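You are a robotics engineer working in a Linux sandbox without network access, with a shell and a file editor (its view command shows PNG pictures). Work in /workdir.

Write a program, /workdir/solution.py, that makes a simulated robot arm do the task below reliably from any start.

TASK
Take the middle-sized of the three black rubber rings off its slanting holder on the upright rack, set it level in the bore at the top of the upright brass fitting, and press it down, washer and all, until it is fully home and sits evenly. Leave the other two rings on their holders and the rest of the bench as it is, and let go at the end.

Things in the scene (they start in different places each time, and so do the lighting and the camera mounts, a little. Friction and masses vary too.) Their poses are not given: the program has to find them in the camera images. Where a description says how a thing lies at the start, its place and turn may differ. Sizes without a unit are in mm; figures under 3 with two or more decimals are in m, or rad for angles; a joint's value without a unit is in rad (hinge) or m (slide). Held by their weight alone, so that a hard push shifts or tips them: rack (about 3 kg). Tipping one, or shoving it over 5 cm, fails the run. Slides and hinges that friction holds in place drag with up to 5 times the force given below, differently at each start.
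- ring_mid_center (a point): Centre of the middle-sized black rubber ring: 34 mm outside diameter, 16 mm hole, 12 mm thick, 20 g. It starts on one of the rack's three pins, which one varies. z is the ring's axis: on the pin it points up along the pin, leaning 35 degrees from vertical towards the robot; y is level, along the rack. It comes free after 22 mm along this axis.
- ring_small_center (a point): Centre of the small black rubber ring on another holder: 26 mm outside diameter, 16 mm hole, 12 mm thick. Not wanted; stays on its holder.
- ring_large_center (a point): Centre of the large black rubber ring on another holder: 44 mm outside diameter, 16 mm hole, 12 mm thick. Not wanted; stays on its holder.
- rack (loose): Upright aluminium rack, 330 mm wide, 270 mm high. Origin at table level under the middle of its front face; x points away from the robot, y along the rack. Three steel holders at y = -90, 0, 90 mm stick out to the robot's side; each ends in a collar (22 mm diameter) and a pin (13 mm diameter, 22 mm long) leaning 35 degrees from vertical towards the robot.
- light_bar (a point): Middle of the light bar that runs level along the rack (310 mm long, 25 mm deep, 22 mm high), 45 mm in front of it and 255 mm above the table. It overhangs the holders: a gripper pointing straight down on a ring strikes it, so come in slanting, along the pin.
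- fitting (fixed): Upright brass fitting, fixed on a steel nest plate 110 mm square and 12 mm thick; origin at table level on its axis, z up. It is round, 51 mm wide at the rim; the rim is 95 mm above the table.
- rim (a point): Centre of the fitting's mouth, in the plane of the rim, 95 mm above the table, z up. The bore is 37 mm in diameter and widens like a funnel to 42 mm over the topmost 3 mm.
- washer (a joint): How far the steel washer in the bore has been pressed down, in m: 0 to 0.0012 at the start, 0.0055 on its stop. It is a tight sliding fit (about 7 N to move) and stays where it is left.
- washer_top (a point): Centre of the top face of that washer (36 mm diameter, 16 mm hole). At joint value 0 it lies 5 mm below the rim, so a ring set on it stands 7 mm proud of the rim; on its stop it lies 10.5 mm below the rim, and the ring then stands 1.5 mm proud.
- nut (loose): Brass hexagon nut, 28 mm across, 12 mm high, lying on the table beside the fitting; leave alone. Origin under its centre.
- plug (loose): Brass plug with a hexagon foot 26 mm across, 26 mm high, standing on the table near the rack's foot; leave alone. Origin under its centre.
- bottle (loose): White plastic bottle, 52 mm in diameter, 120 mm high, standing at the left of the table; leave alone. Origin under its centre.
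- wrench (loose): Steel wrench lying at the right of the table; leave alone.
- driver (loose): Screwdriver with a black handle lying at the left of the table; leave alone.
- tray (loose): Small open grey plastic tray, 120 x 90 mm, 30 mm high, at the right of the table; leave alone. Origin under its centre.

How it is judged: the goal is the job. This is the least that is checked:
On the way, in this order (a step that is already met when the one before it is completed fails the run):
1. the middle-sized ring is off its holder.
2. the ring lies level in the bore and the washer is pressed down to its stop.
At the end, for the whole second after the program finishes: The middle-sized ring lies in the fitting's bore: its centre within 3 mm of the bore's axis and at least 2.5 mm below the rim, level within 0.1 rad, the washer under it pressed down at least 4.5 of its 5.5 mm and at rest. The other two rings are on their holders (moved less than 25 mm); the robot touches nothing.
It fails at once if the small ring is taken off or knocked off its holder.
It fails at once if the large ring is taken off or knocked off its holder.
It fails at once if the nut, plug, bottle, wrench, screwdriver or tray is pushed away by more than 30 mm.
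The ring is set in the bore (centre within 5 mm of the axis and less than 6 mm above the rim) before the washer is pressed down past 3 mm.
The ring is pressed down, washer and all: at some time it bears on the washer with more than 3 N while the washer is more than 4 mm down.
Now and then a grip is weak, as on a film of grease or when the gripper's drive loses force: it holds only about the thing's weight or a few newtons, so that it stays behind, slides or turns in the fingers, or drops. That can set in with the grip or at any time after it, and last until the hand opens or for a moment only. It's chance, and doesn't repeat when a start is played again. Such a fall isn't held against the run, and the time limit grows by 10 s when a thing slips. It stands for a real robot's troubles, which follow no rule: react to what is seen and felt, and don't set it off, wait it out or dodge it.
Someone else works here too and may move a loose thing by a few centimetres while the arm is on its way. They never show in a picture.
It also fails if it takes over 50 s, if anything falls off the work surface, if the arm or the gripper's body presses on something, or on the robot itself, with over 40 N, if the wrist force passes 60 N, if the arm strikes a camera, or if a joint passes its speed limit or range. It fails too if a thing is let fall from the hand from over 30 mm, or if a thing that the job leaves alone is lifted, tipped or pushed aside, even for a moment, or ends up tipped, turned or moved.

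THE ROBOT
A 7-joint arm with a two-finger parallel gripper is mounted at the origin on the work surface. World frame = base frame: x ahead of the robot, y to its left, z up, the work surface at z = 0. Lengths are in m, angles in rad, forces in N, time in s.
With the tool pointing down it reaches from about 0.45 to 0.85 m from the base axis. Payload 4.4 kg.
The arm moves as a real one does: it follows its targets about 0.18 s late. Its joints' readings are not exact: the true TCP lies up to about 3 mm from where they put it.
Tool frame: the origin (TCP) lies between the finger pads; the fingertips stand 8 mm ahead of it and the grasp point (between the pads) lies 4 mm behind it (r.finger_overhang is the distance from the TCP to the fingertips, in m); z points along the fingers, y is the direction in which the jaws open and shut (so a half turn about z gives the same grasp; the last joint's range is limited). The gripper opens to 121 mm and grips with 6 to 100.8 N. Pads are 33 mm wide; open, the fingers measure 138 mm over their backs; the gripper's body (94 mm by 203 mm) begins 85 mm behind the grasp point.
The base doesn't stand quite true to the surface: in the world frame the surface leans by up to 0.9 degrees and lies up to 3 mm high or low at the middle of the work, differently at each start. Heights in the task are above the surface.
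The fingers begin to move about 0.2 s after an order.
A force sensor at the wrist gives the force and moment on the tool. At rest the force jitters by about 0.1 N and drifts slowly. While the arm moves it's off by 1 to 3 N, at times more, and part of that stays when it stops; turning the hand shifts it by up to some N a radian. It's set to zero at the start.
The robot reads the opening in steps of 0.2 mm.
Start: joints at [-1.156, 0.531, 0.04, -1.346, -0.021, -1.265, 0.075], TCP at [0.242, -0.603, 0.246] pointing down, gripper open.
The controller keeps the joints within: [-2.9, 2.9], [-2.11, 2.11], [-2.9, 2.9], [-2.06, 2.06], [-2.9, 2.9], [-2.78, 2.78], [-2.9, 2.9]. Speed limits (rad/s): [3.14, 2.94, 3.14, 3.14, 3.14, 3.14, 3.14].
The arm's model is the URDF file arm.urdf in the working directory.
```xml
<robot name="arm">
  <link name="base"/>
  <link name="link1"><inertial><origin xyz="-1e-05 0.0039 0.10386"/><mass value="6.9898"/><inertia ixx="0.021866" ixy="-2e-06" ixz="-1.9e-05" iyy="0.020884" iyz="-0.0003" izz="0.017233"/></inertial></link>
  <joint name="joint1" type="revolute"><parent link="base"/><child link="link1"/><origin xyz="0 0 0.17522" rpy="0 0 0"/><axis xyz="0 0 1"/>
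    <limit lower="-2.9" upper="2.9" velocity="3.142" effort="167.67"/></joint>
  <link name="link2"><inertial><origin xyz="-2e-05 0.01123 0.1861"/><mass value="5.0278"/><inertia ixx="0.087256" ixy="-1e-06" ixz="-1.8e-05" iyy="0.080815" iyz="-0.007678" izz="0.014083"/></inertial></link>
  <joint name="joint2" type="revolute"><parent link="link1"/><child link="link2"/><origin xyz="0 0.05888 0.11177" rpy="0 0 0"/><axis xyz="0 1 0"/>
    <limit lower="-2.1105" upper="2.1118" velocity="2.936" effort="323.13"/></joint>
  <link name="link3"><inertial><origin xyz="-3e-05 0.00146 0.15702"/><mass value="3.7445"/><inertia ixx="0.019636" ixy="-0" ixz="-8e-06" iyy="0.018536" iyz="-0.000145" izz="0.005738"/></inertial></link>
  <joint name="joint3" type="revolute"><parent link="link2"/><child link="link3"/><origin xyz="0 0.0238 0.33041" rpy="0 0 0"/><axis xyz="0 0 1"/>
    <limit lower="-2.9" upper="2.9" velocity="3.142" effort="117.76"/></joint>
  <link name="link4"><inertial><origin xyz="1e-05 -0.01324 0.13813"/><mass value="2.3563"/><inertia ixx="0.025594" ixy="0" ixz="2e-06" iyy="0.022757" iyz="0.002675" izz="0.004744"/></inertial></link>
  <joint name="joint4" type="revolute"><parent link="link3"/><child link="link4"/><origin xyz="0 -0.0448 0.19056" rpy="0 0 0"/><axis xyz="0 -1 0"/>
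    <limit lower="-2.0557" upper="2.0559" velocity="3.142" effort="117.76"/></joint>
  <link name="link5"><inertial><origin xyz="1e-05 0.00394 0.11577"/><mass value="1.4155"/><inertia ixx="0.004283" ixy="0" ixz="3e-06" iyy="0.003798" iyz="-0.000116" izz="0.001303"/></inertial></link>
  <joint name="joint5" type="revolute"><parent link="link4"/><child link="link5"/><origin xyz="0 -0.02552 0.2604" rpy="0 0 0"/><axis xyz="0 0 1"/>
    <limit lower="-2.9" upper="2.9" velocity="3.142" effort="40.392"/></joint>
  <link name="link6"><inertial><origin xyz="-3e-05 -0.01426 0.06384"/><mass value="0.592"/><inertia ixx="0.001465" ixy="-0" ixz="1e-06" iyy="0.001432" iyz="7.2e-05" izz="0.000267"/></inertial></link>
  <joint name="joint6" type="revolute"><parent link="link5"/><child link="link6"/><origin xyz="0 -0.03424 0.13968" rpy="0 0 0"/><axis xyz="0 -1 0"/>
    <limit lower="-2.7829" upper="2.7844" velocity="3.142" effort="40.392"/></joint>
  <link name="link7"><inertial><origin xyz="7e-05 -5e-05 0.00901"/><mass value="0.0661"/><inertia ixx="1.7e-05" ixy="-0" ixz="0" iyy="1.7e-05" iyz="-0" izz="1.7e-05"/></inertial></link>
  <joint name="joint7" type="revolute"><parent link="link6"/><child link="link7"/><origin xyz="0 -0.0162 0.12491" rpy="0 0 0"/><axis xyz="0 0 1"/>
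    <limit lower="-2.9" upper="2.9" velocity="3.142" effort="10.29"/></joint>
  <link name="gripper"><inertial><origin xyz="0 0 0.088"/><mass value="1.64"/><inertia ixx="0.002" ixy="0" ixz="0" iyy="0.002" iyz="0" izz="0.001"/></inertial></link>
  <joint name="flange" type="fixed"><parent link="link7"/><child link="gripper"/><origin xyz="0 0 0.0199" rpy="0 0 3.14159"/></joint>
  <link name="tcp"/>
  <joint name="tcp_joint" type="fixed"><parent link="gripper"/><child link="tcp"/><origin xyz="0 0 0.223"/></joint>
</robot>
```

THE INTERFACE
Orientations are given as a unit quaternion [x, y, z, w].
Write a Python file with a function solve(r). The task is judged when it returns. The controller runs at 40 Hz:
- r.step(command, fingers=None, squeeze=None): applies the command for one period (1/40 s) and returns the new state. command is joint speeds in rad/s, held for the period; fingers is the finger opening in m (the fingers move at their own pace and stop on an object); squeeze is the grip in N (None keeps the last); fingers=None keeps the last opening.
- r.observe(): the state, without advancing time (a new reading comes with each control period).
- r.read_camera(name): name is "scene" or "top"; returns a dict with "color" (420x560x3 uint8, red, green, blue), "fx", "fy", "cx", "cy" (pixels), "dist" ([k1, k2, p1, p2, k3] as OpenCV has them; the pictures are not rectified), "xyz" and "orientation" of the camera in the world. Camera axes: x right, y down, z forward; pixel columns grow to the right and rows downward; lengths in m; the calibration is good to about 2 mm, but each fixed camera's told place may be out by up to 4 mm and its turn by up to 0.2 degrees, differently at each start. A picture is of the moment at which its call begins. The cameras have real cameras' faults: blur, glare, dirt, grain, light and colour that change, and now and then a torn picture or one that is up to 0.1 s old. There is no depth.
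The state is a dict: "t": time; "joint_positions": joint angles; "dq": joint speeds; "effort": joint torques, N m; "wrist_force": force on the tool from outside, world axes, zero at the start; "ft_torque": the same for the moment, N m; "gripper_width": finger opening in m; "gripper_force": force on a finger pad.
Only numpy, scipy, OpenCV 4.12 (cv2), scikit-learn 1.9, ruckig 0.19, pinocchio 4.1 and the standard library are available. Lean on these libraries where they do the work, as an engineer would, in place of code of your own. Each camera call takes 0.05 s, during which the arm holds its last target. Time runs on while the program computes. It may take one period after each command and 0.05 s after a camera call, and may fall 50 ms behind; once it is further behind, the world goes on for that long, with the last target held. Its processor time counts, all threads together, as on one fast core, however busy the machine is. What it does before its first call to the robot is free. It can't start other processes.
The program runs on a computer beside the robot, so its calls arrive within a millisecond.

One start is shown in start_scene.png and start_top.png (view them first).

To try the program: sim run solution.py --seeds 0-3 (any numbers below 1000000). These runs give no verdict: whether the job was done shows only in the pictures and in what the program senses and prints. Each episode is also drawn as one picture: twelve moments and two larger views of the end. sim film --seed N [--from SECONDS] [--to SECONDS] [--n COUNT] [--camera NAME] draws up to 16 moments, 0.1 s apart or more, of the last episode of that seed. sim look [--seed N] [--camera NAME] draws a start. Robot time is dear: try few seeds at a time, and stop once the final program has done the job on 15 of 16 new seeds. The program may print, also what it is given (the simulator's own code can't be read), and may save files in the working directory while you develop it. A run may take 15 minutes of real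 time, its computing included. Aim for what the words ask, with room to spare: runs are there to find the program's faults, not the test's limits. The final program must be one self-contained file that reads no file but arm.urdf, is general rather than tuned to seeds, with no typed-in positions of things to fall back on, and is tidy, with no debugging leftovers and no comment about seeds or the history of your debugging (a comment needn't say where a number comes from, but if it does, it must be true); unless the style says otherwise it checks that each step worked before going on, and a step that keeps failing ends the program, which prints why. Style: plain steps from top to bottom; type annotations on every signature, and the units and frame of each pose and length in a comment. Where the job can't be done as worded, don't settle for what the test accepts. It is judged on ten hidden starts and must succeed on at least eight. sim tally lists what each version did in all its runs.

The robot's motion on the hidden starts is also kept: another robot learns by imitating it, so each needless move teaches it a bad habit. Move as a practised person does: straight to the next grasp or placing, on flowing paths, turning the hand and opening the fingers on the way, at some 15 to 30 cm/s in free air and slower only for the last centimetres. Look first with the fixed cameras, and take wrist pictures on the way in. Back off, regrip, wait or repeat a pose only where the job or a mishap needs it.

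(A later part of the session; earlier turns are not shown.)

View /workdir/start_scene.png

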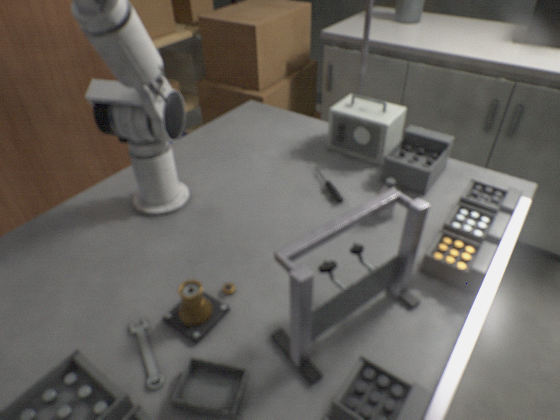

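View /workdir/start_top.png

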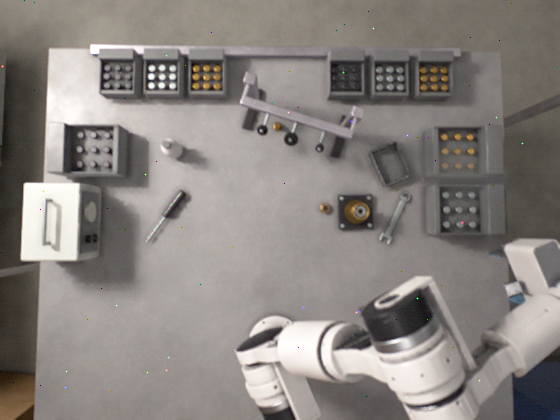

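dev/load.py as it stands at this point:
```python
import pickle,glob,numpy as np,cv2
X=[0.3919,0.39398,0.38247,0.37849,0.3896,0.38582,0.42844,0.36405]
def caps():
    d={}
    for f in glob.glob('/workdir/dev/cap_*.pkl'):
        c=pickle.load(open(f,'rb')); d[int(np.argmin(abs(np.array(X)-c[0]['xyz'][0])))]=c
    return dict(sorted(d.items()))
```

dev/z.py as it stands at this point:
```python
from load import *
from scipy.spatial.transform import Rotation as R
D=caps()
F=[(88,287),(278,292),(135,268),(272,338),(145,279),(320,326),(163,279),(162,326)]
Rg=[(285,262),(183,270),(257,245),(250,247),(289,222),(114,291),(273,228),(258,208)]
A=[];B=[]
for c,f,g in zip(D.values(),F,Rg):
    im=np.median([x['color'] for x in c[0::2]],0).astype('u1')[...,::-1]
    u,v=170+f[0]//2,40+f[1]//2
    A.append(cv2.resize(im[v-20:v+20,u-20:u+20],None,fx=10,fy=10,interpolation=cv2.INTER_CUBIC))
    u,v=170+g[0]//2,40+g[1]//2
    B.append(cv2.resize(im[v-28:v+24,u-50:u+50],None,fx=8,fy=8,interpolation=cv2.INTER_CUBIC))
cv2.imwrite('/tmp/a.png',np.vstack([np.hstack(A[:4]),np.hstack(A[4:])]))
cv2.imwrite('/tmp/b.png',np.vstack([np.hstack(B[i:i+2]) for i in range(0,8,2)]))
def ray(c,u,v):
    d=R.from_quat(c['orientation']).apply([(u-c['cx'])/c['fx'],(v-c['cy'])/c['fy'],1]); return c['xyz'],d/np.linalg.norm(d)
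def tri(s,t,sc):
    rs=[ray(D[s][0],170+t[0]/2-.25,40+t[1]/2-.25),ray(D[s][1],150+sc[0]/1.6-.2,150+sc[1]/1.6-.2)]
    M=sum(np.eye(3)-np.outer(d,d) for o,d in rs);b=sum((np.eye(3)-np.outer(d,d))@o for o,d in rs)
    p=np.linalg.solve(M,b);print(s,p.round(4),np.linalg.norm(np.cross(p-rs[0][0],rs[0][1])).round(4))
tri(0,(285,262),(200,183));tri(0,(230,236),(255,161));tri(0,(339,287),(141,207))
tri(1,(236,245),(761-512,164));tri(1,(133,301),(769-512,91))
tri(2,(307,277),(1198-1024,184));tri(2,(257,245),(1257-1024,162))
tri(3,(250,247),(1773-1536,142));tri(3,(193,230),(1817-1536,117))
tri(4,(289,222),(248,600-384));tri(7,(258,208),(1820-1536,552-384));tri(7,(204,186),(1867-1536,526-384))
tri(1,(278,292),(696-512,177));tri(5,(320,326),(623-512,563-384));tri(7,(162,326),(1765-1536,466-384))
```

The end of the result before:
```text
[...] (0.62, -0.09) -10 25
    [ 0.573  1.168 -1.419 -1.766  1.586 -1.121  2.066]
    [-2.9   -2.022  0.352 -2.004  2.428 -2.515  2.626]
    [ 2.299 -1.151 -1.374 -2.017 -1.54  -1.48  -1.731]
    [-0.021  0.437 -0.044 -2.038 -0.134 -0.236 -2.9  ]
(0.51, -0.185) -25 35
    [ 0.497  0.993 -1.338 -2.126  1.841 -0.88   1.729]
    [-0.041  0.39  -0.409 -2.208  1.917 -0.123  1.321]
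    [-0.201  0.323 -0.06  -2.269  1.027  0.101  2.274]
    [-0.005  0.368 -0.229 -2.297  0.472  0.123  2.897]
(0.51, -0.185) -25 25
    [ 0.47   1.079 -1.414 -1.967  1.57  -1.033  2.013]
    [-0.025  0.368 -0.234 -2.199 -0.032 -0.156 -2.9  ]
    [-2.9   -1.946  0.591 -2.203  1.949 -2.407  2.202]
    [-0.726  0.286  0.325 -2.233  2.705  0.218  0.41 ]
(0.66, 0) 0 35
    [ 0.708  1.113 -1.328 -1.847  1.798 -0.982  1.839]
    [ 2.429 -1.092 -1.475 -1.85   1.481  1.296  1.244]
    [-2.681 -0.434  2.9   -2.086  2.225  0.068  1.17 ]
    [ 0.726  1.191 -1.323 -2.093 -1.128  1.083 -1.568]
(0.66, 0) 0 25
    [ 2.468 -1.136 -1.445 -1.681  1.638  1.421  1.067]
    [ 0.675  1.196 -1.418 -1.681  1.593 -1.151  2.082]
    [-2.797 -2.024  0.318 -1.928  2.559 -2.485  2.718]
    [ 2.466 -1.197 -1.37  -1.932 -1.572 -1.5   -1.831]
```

```bash
cd /workdir; mkdir -p dev/looks; time for s in $(seq 100 147); do f=$(sim look --seed $s --camera top | sed 's/picture: //'); mv $f dev/looks/$s.png; done; cd dev; python -c "
import cv2,glob,numpy as np
I=[cv2.imread(f)[50:260,150:420] for f in sorted(glob.glob('looks/*.png'))]
cv2.imwrite('/tmp/a.png',np.vstack([np.hstack(I[i:i+8]) for i in range(0,48,8)]))"
```

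View /tmp/a.png

```text

real	3m45.759s
user	0m2.655s
sys	0m0.855s
```

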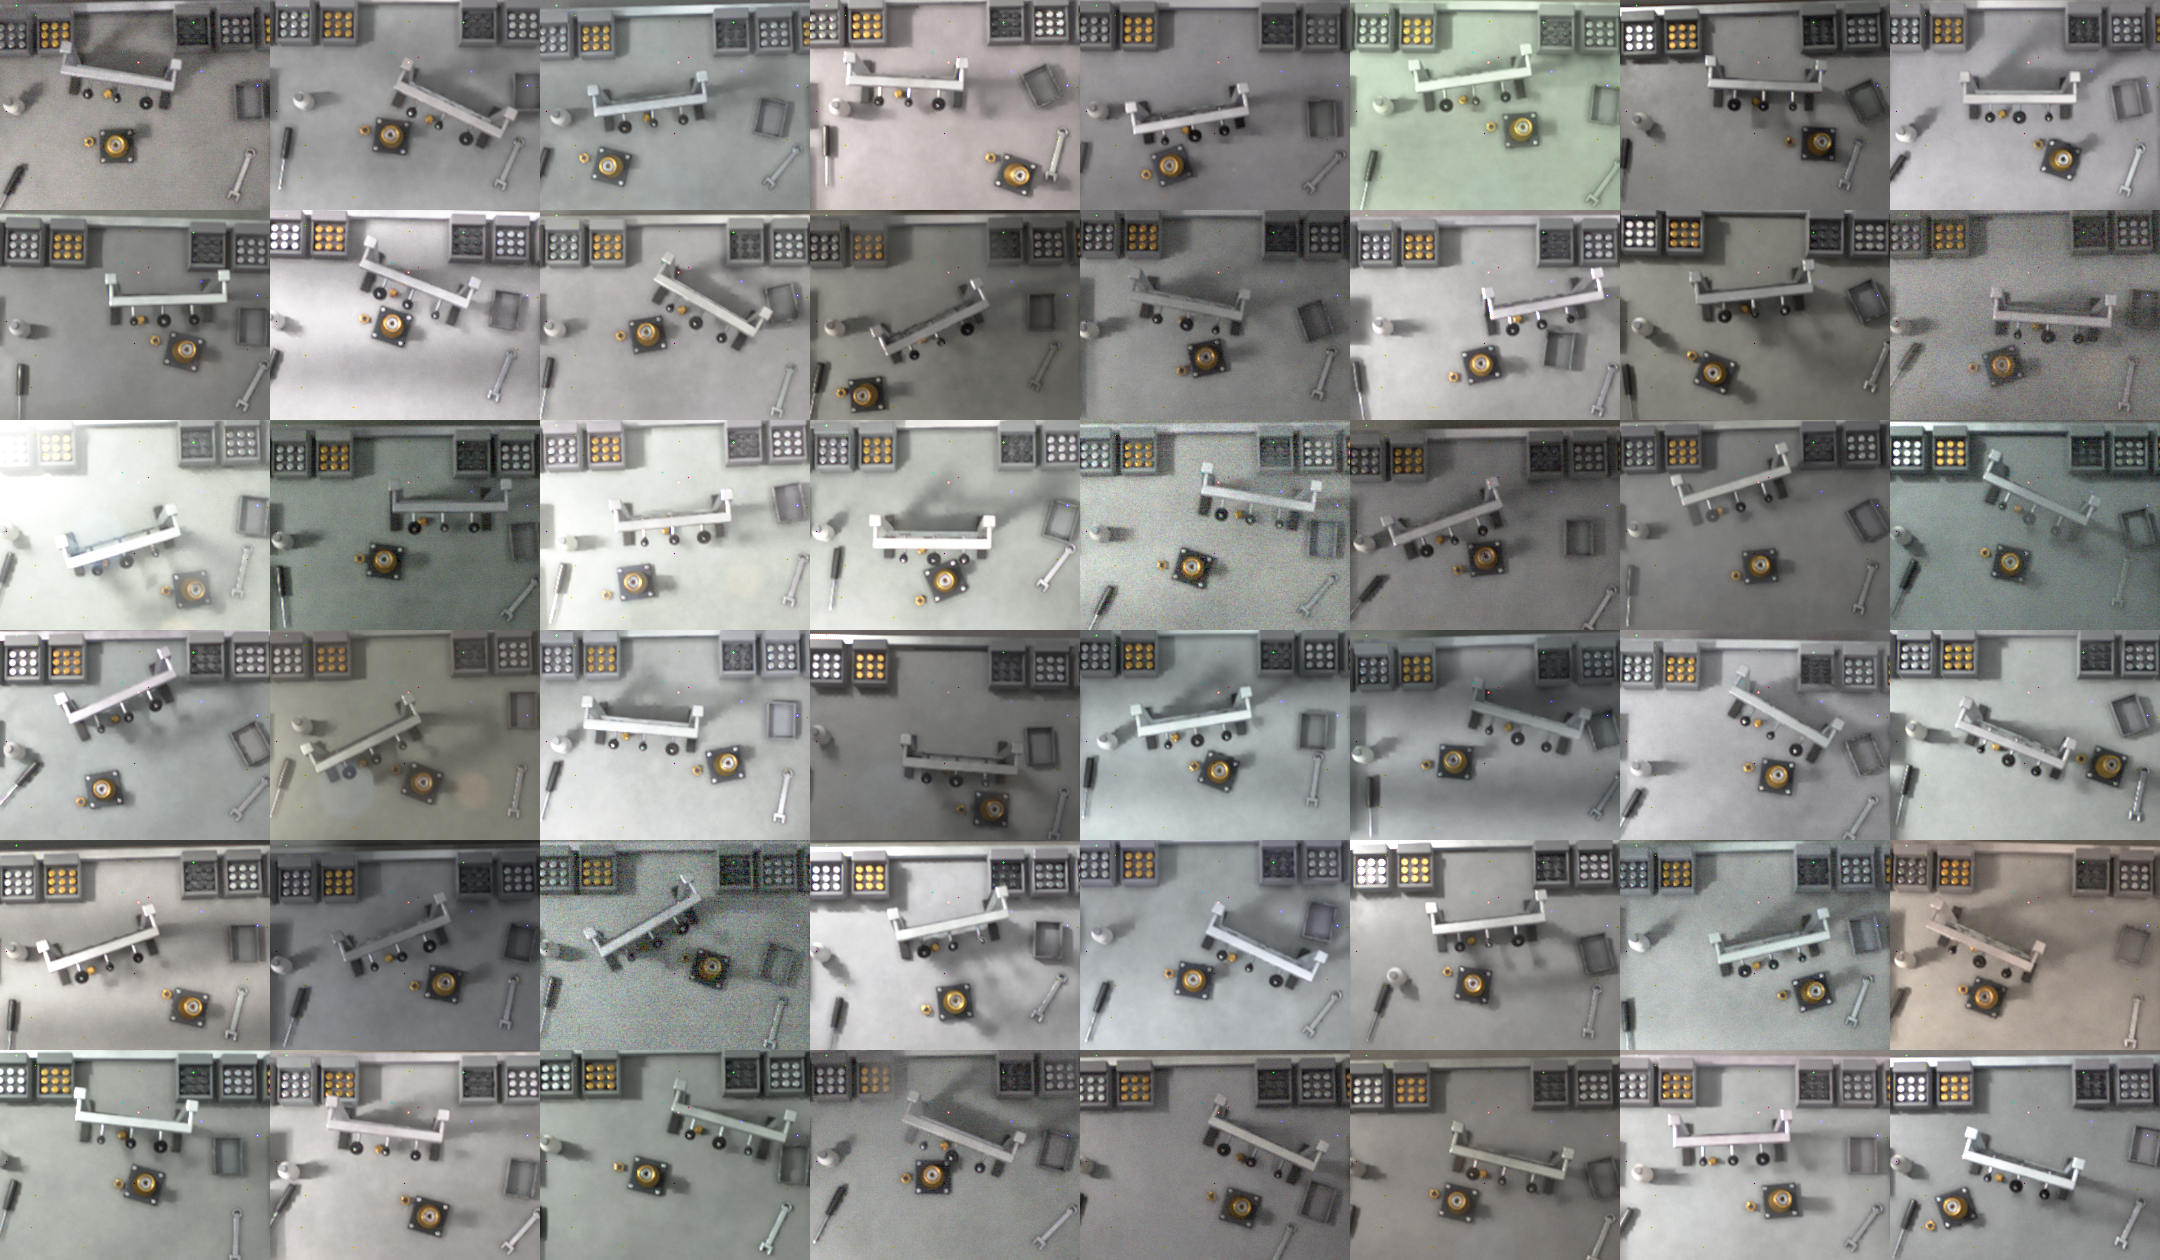

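```bash
cd /workdir/dev; cat > vis.py <<'E'
from __future__ import annotations
import itertools
from dataclasses import dataclass
import cv2
import numpy as np
from scipy.optimize import minimize
from scipy.spatial.transform import Rotation
cv2.setNumThreads(1)
Array = np.ndarray
UP = np.array([0.0, 0.0, 1.0])
RING_RADII = (0.013, 0.017, 0.022)
RING_THICK = 0.012
PIN_LEAN = np.radians(35.0)
HOLDER_Y = (-0.09, 0.0, 0.09)
HOLDER_X, HOLDER_Z = -0.085, 0.112
BAR_X, BAR_TOP, BAR_HALF_DEPTH, BAR_HALF_LENGTH = -0.045, 0.266, 0.0125, 0.155
RIM_Z, BORE_RADIUS, HOLE_RADIUS, WASHER_Z = 0.095, 0.0185, 0.008, 0.0895
#VIS
def turn(yaw: float) -> Array:
    """Rotation by yaw (rad) about the vertical."""
    c, s = np.cos(yaw), np.sin(yaw)
    return np.array([[c, -s, 0.0], [s, c, 0.0], [0.0, 0.0, 1.0]])


def circle(count: int) -> Array:
    """Unit vectors spread evenly round the xy plane, one per row."""
    angle = np.arange(count) * 2 * np.pi / count
    return np.column_stack([np.cos(angle), np.sin(angle), np.zeros(count)])


class Picture:
    """The median of a few frames of one fixed camera, addressed by world points (m)."""

    def __init__(self, frames: list[dict]) -> None:
        first = frames[0]
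        lens = np.array([[first["fx"], 0, first["cx"]], [0, first["fy"], first["cy"]], [0, 0, 1]])
        self.eye = np.asarray(first["xyz"])  # m, world
        to_camera = Rotation.from_quat(first["orientation"]).as_matrix().T
        self.matrix = lens @ np.column_stack([to_camera, -to_camera @ self.eye])
        colour = np.sort([f["color"] for f in frames], axis=0)[len(frames) // 2]
        if np.any(first["dist"]):
            colour = cv2.undistort(colour, lens, np.asarray(first["dist"]))
        colour = cv2.GaussianBlur(colour.astype(np.float32), (0, 0), 0.6)
        colour /= np.median(colour[::8, ::8], axis=(0, 1)).astype(np.float32)
        red, green, blue = cv2.split(colour)
        self.grey = (red + 2 * green + blue) / 4
        self.shade = np.log(self.grey + 0.1)
        self.brass = (red - blue) / (red + blue + 0.2)

    def at(self, layer: Array, points: Array) -> Array:
        """A layer's values where world points (m, last axis xyz) show."""
        pixels = points.reshape(-1, points.shape[-2], 3) @ self.matrix[:, :3].T + self.matrix[:, 3]
        pixels = (pixels[..., :2] / pixels[..., 2:]).astype(np.float32)
        return cv2.remap(layer, pixels, None, cv2.INTER_CUBIC, borderMode=cv2.BORDER_REPLICATE).reshape(points.shape[:-1])

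    def plan(self, layer: Array, grid: Grid, z: float) -> Array:
        """A layer laid out on a grid in the level plane at height z (m, world)."""
        to_world = np.eye(4)[:, [0, 1, 3]]
        to_world[:2, :2] = turn(grid.yaw)[:2, :2] * grid.cell
        to_world[:3, 2] = grid.point(0, 0, z)
        return cv2.warpPerspective(layer, self.matrix @ to_world, (grid.size, grid.size),
                                   flags=cv2.INTER_LINEAR | cv2.WARP_INVERSE_MAP, borderMode=cv2.BORDER_REPLICATE)
E
echo
```

```bash
cd /workdir/dev; python - <<'E'
s=open('vis.py').read()
s=s[:s.index('    def plan(')]
s+='''    def spots(self, layer: Array, z: float, inner: float, outer: float, count: int) -> Array:
        """World points (m) at height z round which a layer rises most from radius inner to outer (m)."""
        cell = 0.003  # m
        (x0, x1), (y0, y1) = SEARCH_AREA
        size = (int((x1 - x0) / cell), int((y1 - y0) / cell))
        to_image = self.matrix @ np.array([[cell, 0, x0], [0, cell, y0], [0, 0, z], [0, 0, 1]])
        plan = cv2.warpPerspective(layer, to_image, size, flags=cv2.INTER_LINEAR | cv2.WARP_INVERSE_MAP)
        middle = (np.array(size) - 1) / 2
        rise = np.array([cv2.getRectSubPix(plan, size, tuple(middle + way * outer / cell))
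                         - cv2.getRectSubPix(plan, size, tuple(middle + way * inner / cell))
                         for way in circle(12)[:, :2]])
        evenness = rise.mean(axis=0) - rise.std(axis=0)
        rows, columns = np.nonzero(evenness == cv2.dilate(evenness, np.ones((9, 9))))
        best = np.argsort(-evenness[rows, columns])[:count]
        return np.column_stack([x0 + cell * columns[best], y0 + cell * rows[best], np.full(len(best), z)])

    def rise(self, layer: Array, centres: Array, outline: Array, outward: Array) -> Array:
        """How much a layer rises outwards at each point of an outline (m) laid round each centre (m, world)."""
        points = centres[..., None, :] + outline
        return self.at(layer, points + EDGE_SPAN * outward) - self.at(layer, points - EDGE_SPAN * outward)


def climb(score: Callable[[Array], Array], start: Array, steps: Array) -> tuple[Array, float]:
    """Maximise a score of many guesses at once on ever finer grids round start."""
    offsets = np.array(list(itertools.product((-1, 0, 1), repeat=len(start)))) * steps
    for scale in (1, 1, 1, 0.5, 0.5, 0.25, 0.12, 0.06):
        guesses = start + scale * offsets
        scores = score(guesses)
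        start = guesses[np.argmax(scores)]
    return start, float(scores.max())


def level(xy: Array, z: float) -> Array:
    """Rows of xy (m) as points at height z (m)."""
    return np.column_stack([xy[:, :2], np.full(len(xy), z)])


def find_fitting(picture: Picture) -> tuple[Array, float]:
    """Centre of the rim (m, world), from the grey washer inside the brass and its dark hole."""
    ways = circle(24)

    def score(xy: Array) -> Array:
        bore = picture.rise(picture.brass, level(xy, WASHER_Z + 0.001), BORE_RADIUS * ways, ways)
        hole = picture.rise(picture.shade, level(xy, WASHER_Z - 0.001), HOLE_RADIUS * ways, ways)
        return np.sqrt(np.clip(bore.mean(axis=1), 0, None) * np.clip(hole.mean(axis=1), 0, None))

    fits = [climb(score, spot[:2], np.full(2, 0.002)) for spot in picture.spots(picture.brass, RIM_Z, 0.012, 0.023, 4)]
    if DBG: print(np.round([f[1] for f in fits],2))
    xy, contrast = max(fits, key=lambda fit: fit[1])
    return np.append(xy, RIM_Z), contrast


def ring_contrast(picture: Picture, centres: Array, tilts: Array, radius: float) -> Array:
    """How well a dark ring of this radius (m) fits at each centre (m, world), turned by each rotation matrix."""
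    ways = circle(20) @ tilts.swapaxes(-1, -2)
    facing = np.sum(ways * (picture.eye - centres)[..., None, :], axis=-1, keepdims=True)
    outline = radius * ways - np.tanh(10 * facing) * RING_THICK / 2 * tilts[..., None, :, 2]
    return np.tanh(picture.rise(picture.shade, centres, outline, ways) / 0.6).mean(axis=-1)


def rack_scores(picture: Picture, poses: Array) -> Array:
    """Fit of each rack pose (x, y in m, yaw in rad; world) for each order of the rings on the holders."""
    turns = Rotation.from_euler("z", poses[:, 2:]).as_matrix()
    origins = level(poses, 0.0)
    centres = origins[:, None] + HOLDERS @ turns.swapaxes(1, 2)
    tilts = (turns @ PIN_TILT)[:, None]
    rings = np.array([ring_contrast(picture, centres, tilts, radius) for radius in RING_RADII])
    side = np.repeat([[-1.0, 0, 0], [1.0, 0, 0]], 12, axis=0)
    edges = BAR + BAR_HALF_DEPTH * side + np.outer(np.tile(np.linspace(-0.13, 0.13, 12), 2), [0, 1, 0])
    bar = -np.tanh(picture.rise(picture.shade, origins, edges @ turns.swapaxes(1, 2), side @ turns.swapaxes(1, 2)) / 0.3)
    return rings[ORDERS, :, np.arange(3)].sum(axis=1).T + BAR_WEIGHT * bar.mean(axis=1, keepdims=True)


def find_rack(picture: Picture):
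    spots = picture.spots(picture.shade, HOLDER_Z, 0.010, 0.025, 8)
    yaws = np.radians(np.arange(-48, 49, 3))
    poses = np.array([[*(spot - turn(yaw) @ holder)[:2], yaw] for spot in spots for holder in HOLDERS for yaw in yaws])
    rough = poses[np.argmax(rack_scores(picture, poses).max(axis=1))]
    pose, score = climb(lambda guesses: rack_scores(picture, guesses).max(axis=1), rough, np.array([0.002, 0.002, 0.012]))
    scores = rack_scores(picture, pose[None])[0]
    return pose, scores
'''
s=s.replace('#VIS','''from typing import Callable
DBG=False
SEARCH_AREA=((0.25,0.85),(-0.45,0.45))
EDGE_SPAN=0.0028
BAR_WEIGHT=0.5
HOLDERS=np.array([[HOLDER_X,y,HOLDER_Z] for y in HOLDER_Y])
BAR=np.array([BAR_X,0,BAR_TOP])
PIN_TILT=Rotation.from_euler('y',-PIN_LEAN).as_matrix()
ORDERS=np.array(list(itertools.permutations(range(3))))
#VIS''')
open('vis.py','w').write(s)
E
cat > tv.py <<'E'
from load import *
import vis,time
from vis import *
D=caps()
sets=[(s,c[0:6:2]) for s,c in D.items()]
for f in sorted(glob.glob('looks/*.png')):
    sets.append((f[6:9],[dict(D[0][0],xyz=np.array([.39,.005,1.40]),color=cv2.imread(f)[...,::-1].copy())]))
T=[];rows=[]
for s,fr in sets:
    t=time.process_time();p=Picture(fr);f,fc=find_fitting(p);t1=time.process_time();pose,sc=find_rack(p);t2=time.process_time()
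    o=ORDERS[np.argmax(sc)];Tn=turn(pose[2]);C=np.r_[pose[:2],0]+HOLDERS@Tn.T
    offs=[]
    for c,k in zip(C,o):
        xy,_=climb(lambda g:ring_contrast(p,level(g,HOLDER_Z),Tn@PIN_TILT,RING_RADII[k]),c[:2],np.full(2,.002)); offs.append((Tn.T@np.r_[xy-c[:2],0])[:2]*1e3)
    m=C[list(o).index(1)]
    other=max(x for x,oo in zip(sc,ORDERS) if list(oo).index(1)!=list(o).index(1))
    rows.append(np.r_[m[:2],pose,f[:2]])
    print(s,f[:2].round(3),round(fc,2),'ring',m[:2].round(3),'r %.3f'%np.hypot(*m[:2]),int(np.degrees(pose[2])),o,'%.2f %.2f'%(sc.max(),sc.max()-other),np.round(offs,1).ravel(),'%.2f %.2f'%(t1-t,t2-t1))
    def px(P):
        v=p.matrix@np.r_[P,1];return tuple(int(a) for a in (v[:2]/v[2]-[170,70]+.5)*1.5*16)
    im=cv2.resize(fr[0]['color'][70:250,170:400,::-1],None,fx=1.5,fy=1.5)
    cv2.circle(im,px(f),30,(0,0,255),-1,shift=4);cv2.circle(im,px(m),200,(0,255,0),1,shift=4)
    cv2.line(im,*[px(np.r_[pose[:2],0]+Tn@(BAR+[0,y,0])) for y in(-.155,.155)],(255,0,0),1,shift=4);cv2.putText(im,str(s),(5,20),0,.6,(0,255,255));T.append(im)
np.save('rows.npy',rows)
cv2.imwrite('/tmp/a.png',np.vstack([np.hstack(T[i:i+7]) for i in range(0,56,7)]))
E
python tv.py
```

View /tmp/a.png

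```text
0 [0.517 0.195] 0.28 ring [ 0.59  -0.021] r 0.590 -25 [0 2 1] 1.81 0.23 [ 0.8  0.7  1.5  0.1  0.7 -0.1] 0.06 0.09
1 [ 0.508 -0.082] 0.28 ring [0.491 0.139] r 0.511 28 [0 2 1] 1.33 0.22 [ 1.  -0.1 -0.8 -3.3  1.9  0.3] 0.05 0.08
2 [0.547 0.127] 0.28 ring [0.625 0.016] r 0.626 -31 [2 0 1] 1.87 0.23 [ 0.6 -0.2  0.3  0.3  0.3 -0.1] 0.05 0.09
3 [ 0.418 -0.06 ] 0.32 ring [ 0.53  -0.109] r 0.541 -15 [1 2 0] 1.79 0.20 [ 0.6  0.3 -0.6 -0.6 -0.1 -0. ] 0.05 0.07
4 [0.533 0.132] 0.3 ring [ 0.617 -0.09 ] r 0.624 -8 [0 1 2] 1.81 0.17 [1.6 0.7 2.6 0.4 3.5 0. ] 0.05 0.07
5 [ 0.442 -0.155] 0.25 ring [0.496 0.156] r 0.520 -12 [2 1 0] 1.33 0.14 [ 3.   0.2  2.9  0.2  3.1 -0.1] 0.05 0.07
6 [0.531 0.081] 0.33 ring [ 0.606 -0.086] r 0.612 -4 [2 1 0] 1.87 0.20 [-0.   0.4  1.3 -0.4  0.9 -0.3] 0.04 0.06
7 [0.45  0.106] 0.31 ring [ 0.63  -0.036] r 0.631 -20 [0 1 2] 1.65 0.21 [ 0.5  0.6  0.8  0.4 -0.4 -0.7] 0.05 0.08
100 [0.48  0.048] 0.28 ring [0.636 0.132] r 0.649 -9 [2 0 1] 1.74 0.16 [ 0.4  0.6  0.3  0.7  0.1 -0.6] 0.03 0.07
101 [0.512 0.034] 0.3 ring [ 0.577 -0.032] r 0.578 -26 [2 0 1] 1.73 0.40 [ 0.3 -1.8 -0.8 -0.3 -0.   0.9] 0.03 0.07
102 [0.417 0.194] 0.27 ring [ 0.553 -0.037] r 0.554 5 [1 0 2] 1.37 0.10 [ 2.7  1.   0.5  0.3 -2.2 -1.9] 0.02 0.07
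103 [ 0.386 -0.239] 0.32 ring [0.612 0.189] r 0.640 -2 [2 0 1] 1.43 0.22 [-0.7 -0.7  0.7  0.3 -0.2 -0.5] 0.02 0.08
104 [0.418 0.129] 0.29 ring [ 0.522 -0.038] r 0.523 9 [1 2 0] 1.78 0.30 [ 0.2 -0.8  0.5  0.4 -0.2  0.4] 0.03 0.08
105 [ 0.534 -0.128] 0.26 ring [ 0.622 -0.073] r 0.626 7 [1 0 2] 1.52 0.11 [ 3.  -0.5  1.5 -0.1  1.6  0.6] 0.03 0.08
106 [ 0.489 -0.217] 0.32 ring [ 0.597 -0.037] r 0.598 0 [0 1 2] 1.65 0.21 [-0.   0.6  1.2 -0.1  3.  -1.6] 0.03 0.07
107 [ 0.436 -0.128] 0.36 ring [0.564 0.096] r 0.572 0 [0 2 1] 1.81 0.20 [-0.1  0.7 -1.7 -0.8 -1.6 -2.4] 0.03 0.08
108 [ 0.496 -0.17 ] 0.29 ring [ 0.581 -0.189] r 0.611 1 [1 2 0] 1.76 0.25 [ 3.2 -1.9  2.6 -0.4  3.5  1. ] 0.03 0.09
109 [0.578 0.028] 0.3 ring [ 0.631 -0.019] r 0.631 -21 [0 1 2] 1.61 0.17 [ 0.5 -0.3  2.2 -0.2  3.7  0.9] 0.03 0.08
110 [0.552 0.077] 0.27 ring [ 0.529 -0.151] r 0.550 -30 [1 2 0] 1.72 0.20 [ 0.8 -0.4  1.3 -1.  -0.1  0.2] 0.03 0.08
111 [0.358 0.242] 0.31 ring [ 0.555 -0.081] r 0.561 25 [1 2 0] 1.59 0.05 [  1.4   1.7 -10.4  -4.9   0.8  -0.4] 0.03 0.08
112 [0.474 0.017] 0.32 ring [0.591 0.163] r 0.613 -11 [0 2 1] 1.78 0.26 [-0.4 -0.1  0.5  0.1 -1.6 -0.3] 0.02 0.09
113 [0.455 0.002] 0.28 ring [ 0.556 -0.095] r 0.564 7 [2 0 1] 1.56 0.13 [-2.3 -8.6  2.3  0.3 -0.3 -0.6] 0.03 0.07
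114 [0.426 0.119] 0.35 ring [ 0.615 -0.101] r 0.623 5 [1 0 2] 1.32 0.21 [-0.7 -1.9 -0.8 -0.2 -1.4  1.4] 0.02 0.07
115 [0.45  0.061] 0.22 ring [ 0.525 -0.171] r 0.552 -5 [1 2 0] 1.39 0.23 [ 1.6 -1.1  0.  -0.4 -0.5  1.3] 0.03 0.07
116 [ 0.404 -0.196] 0.15 ring [0.463 0.101] r 0.474 16 [0 2 1] 0.82 0.13 [ 1.3 -1.3  3.1  0.7  0.4  1.4] 0.02 0.07
117 [0.498 0.053] 0.35 ring [ 0.59  -0.221] r 0.630 0 [1 0 2] 1.84 0.12 [ 0.4  1.1  1.3 -0.   1.9  0.3] 0.02 0.08
118 [0.429 0.117] 0.2 ring [ 0.556 -0.009] r 0.556 5 [2 1 0] 1.37 0.25 [-2.1 -0.9 -0.6 -0.1  0.5  0.2] 0.02 0.08
119 [ 0.432 -0.011] 0.28 ring [ 0.495 -0.067] r 0.500 0 [1 2 0] 1.23 0.23 [-0.8 -2.4  0.1 -0.6 -0.2  1. ] 0.03 0.08
120 [0.476 0.061] 0.31 ring [ 0.614 -0.118] r 0.626 -8 [0 1 2] 1.31 0.19 [-0.6  0.8  3.1 -0.6  5.7 -0.4] 0.03 0.08
121 [ 0.508 -0.014] 0.29 ring [ 0.582 -0.005] r 0.582 19 [1 0 2] 1.69 0.15 [ 1.6  0.2  2.1  0.   2.3 -0.3] 0.03 0.07
122 [ 0.48  -0.027] 0.32 ring [0.656 0.032] r 0.657 16 [0 1 2] 1.32 0.20 [ 0.4  0.7  0.1 -0.  -0.5 -1.6] 0.03 0.07
123 [0.49  0.034] 0.27 ring [ 0.578 -0.105] r 0.588 -26 [1 2 0] 0.88 0.12 [ 1.6  0.2  1.5  0.4 -0.2  0.3] 0.03 0.07
124 [0.438 0.091] 0.3 ring [ 0.692 -0.075] r 0.696 26 [1 0 2] 1.32 0.05 [-0.8 -0.4  2.7  0.3 -1.1 -7.4] 0.03 0.09
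125 [ 0.458 -0.067] 0.24 ring [0.528 0.076] r 0.533 26 [0 1 2] 0.89 0.22 [-0.5 -0.3 -0.8  0.1  0.9 -0.3] 0.05 0.10
126 [ 0.517 -0.174] 0.29 ring [0.575 0.175] r 0.601 -5 [2 0 1] 1.70 0.26 [-0.1  0.7 -0.4  0.1 -0.4 -1. ] 0.04 0.10
127 [ 0.374 -0.161] 0.28 ring [ 0.456 -0.044] r 0.459 -7 [2 1 0] 1.15 0.14 [-3.   8.5  2.9  0.3 -0.5 -0.1] 0.02 0.06
128 [ 0.494 -0.025] 0.3 ring [ 0.597 -0.047] r 0.599 8 [1 2 0] 1.79 0.18 [ 1.4  0.8  0.5 -0.1  0.   0. ] 0.03 0.08
129 [0.527 0.087] 0.28 ring [ 0.562 -0.197] r 0.596 -16 [1 2 0] 1.66 0.21 [ 0.   0.  -0.1 -0.   0.6  0.2] 0.03 0.09
130 [ 0.48  -0.082] 0.32 ring [0.642 0.019] r 0.642 -30 [2 0 1] 1.70 0.19 [ 3.3  2.   2.   0.5  1.9 -1.2] 0.03 0.09
131 [ 0.511 -0.277] 0.3 ring [0.548 0.126] r 0.562 -18 [0 2 1] 1.61 0.08 [ 0.1  0.2  3.6 -0.9  0.3 -2. ] 0.03 0.08
132 [ 0.413 -0.187] 0.3 ring [ 0.558 -0.022] r 0.558 18 [1 0 2] 1.79 0.06 [ 2.8 -0.4  3.7 -0.4  3.7 -0.7] 0.03 0.09
133 [ 0.488 -0.135] 0.31 ring [ 0.564 -0.003] r 0.564 20 [2 1 0] 1.72 0.19 [ 0.9  0.6  1.  -0.1  0.6 -0.6] 0.03 0.08
134 [ 0.538 -0.126] 0.3 ring [0.608 0.043] r 0.610 29 [2 1 0] 1.32 0.20 [ 0.   0.  -0.3  1.  -0.1 -0.2] 0.03 0.09
135 [ 0.432 -0.043] 0.26 ring [0.581 0.052] r 0.583 9 [2 0 1] 1.30 0.17 [ 0.4  3.1  1.3  0.5 -0.1 -0.8] 0.04 0.07
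136 [0.497 0.056] 0.29 ring [ 0.568 -0.033] r 0.569 -25 [2 0 1] 1.79 0.29 [ 0.8  0.1 -0.3  0.  -0.   0.4] 0.03 0.10
137 [0.486 0.026] 0.3 ring [ 0.614 -0.114] r 0.624 6 [1 2 0] 1.24 0.16 [-0.2  1.7 -5.7 -1.5 -0.  -0.4] 0.03 0.07
138 [ 0.46  -0.197] 0.35 ring [ 0.542 -0.067] r 0.546 11 [0 1 2] 1.66 0.20 [ 0.9  0.6 -1.5  0.2 -2.5 -1. ] 0.03 0.09
139 [0.445 0.114] 0.26 ring [0.515 0.044] r 0.517 -23 [1 2 0] 1.51 0.11 [-0.7  0.3  0.1 -0.3 -0.3 -0.1] 0.03 0.07
140 [ 0.518 -0.044] 0.32 ring [0.634 0.001] r 0.634 -8 [2 1 0] 1.54 0.20 [ 6.4 -0.5  2.   0.2 -0.4  0.8] 0.02 0.07
141 [ 0.415 -0.085] 0.3 ring [ 0.598 -0.043] r 0.600 -7 [1 0 2] 1.66 0.06 [ 0.6 -1.4  1.   0.8  0.  -0.4] 0.03 0.08
142 [0.547 0.078] 0.35 ring [ 0.662 -0.06 ] r 0.664 -16 [0 2 1] 1.66 0.27 [-0.1 -1.7  0.3  0.1  0.1  1.1] 0.03 0.09
143 [0.542 0.028] 0.32 ring [ 0.561 -0.116] r 0.573 -21 [1 2 0] 1.51 0.13 [-0.1 -1.7 -1.  -1.1  0.2  2.5] 0.03 0.08
144 [ 0.444 -0.093] 0.33 ring [ 0.577 -0.12 ] r 0.589 -24 [0 1 2] 1.79 0.20 [-0.   0.1  1.5  0.1  3.   0.1] 0.03 0.09
145 [0.463 0.075] 0.3 ring [ 0.497 -0.15 ] r 0.519 -14 [1 0 2] 1.66 0.18 [ 2.3 -0.2  1.6  0.7  1.7  1.3] 0.04 0.08
146 [ 0.467 -0.095] 0.31 ring [0.582 0.055] r 0.584 1 [2 1 0] 1.73 0.19 [ 3.3 -0.1  2.1 -0.7  2.   0.9] 0.03 0.07
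147 [0.446 0.212] 0.32 ring [0.523 0.105] r 0.533 -14 [0 2 1] 1.77 0.08 [ 0.6  0.2  5.3  0.   1.2 -2.8] 0.03 0.08
```

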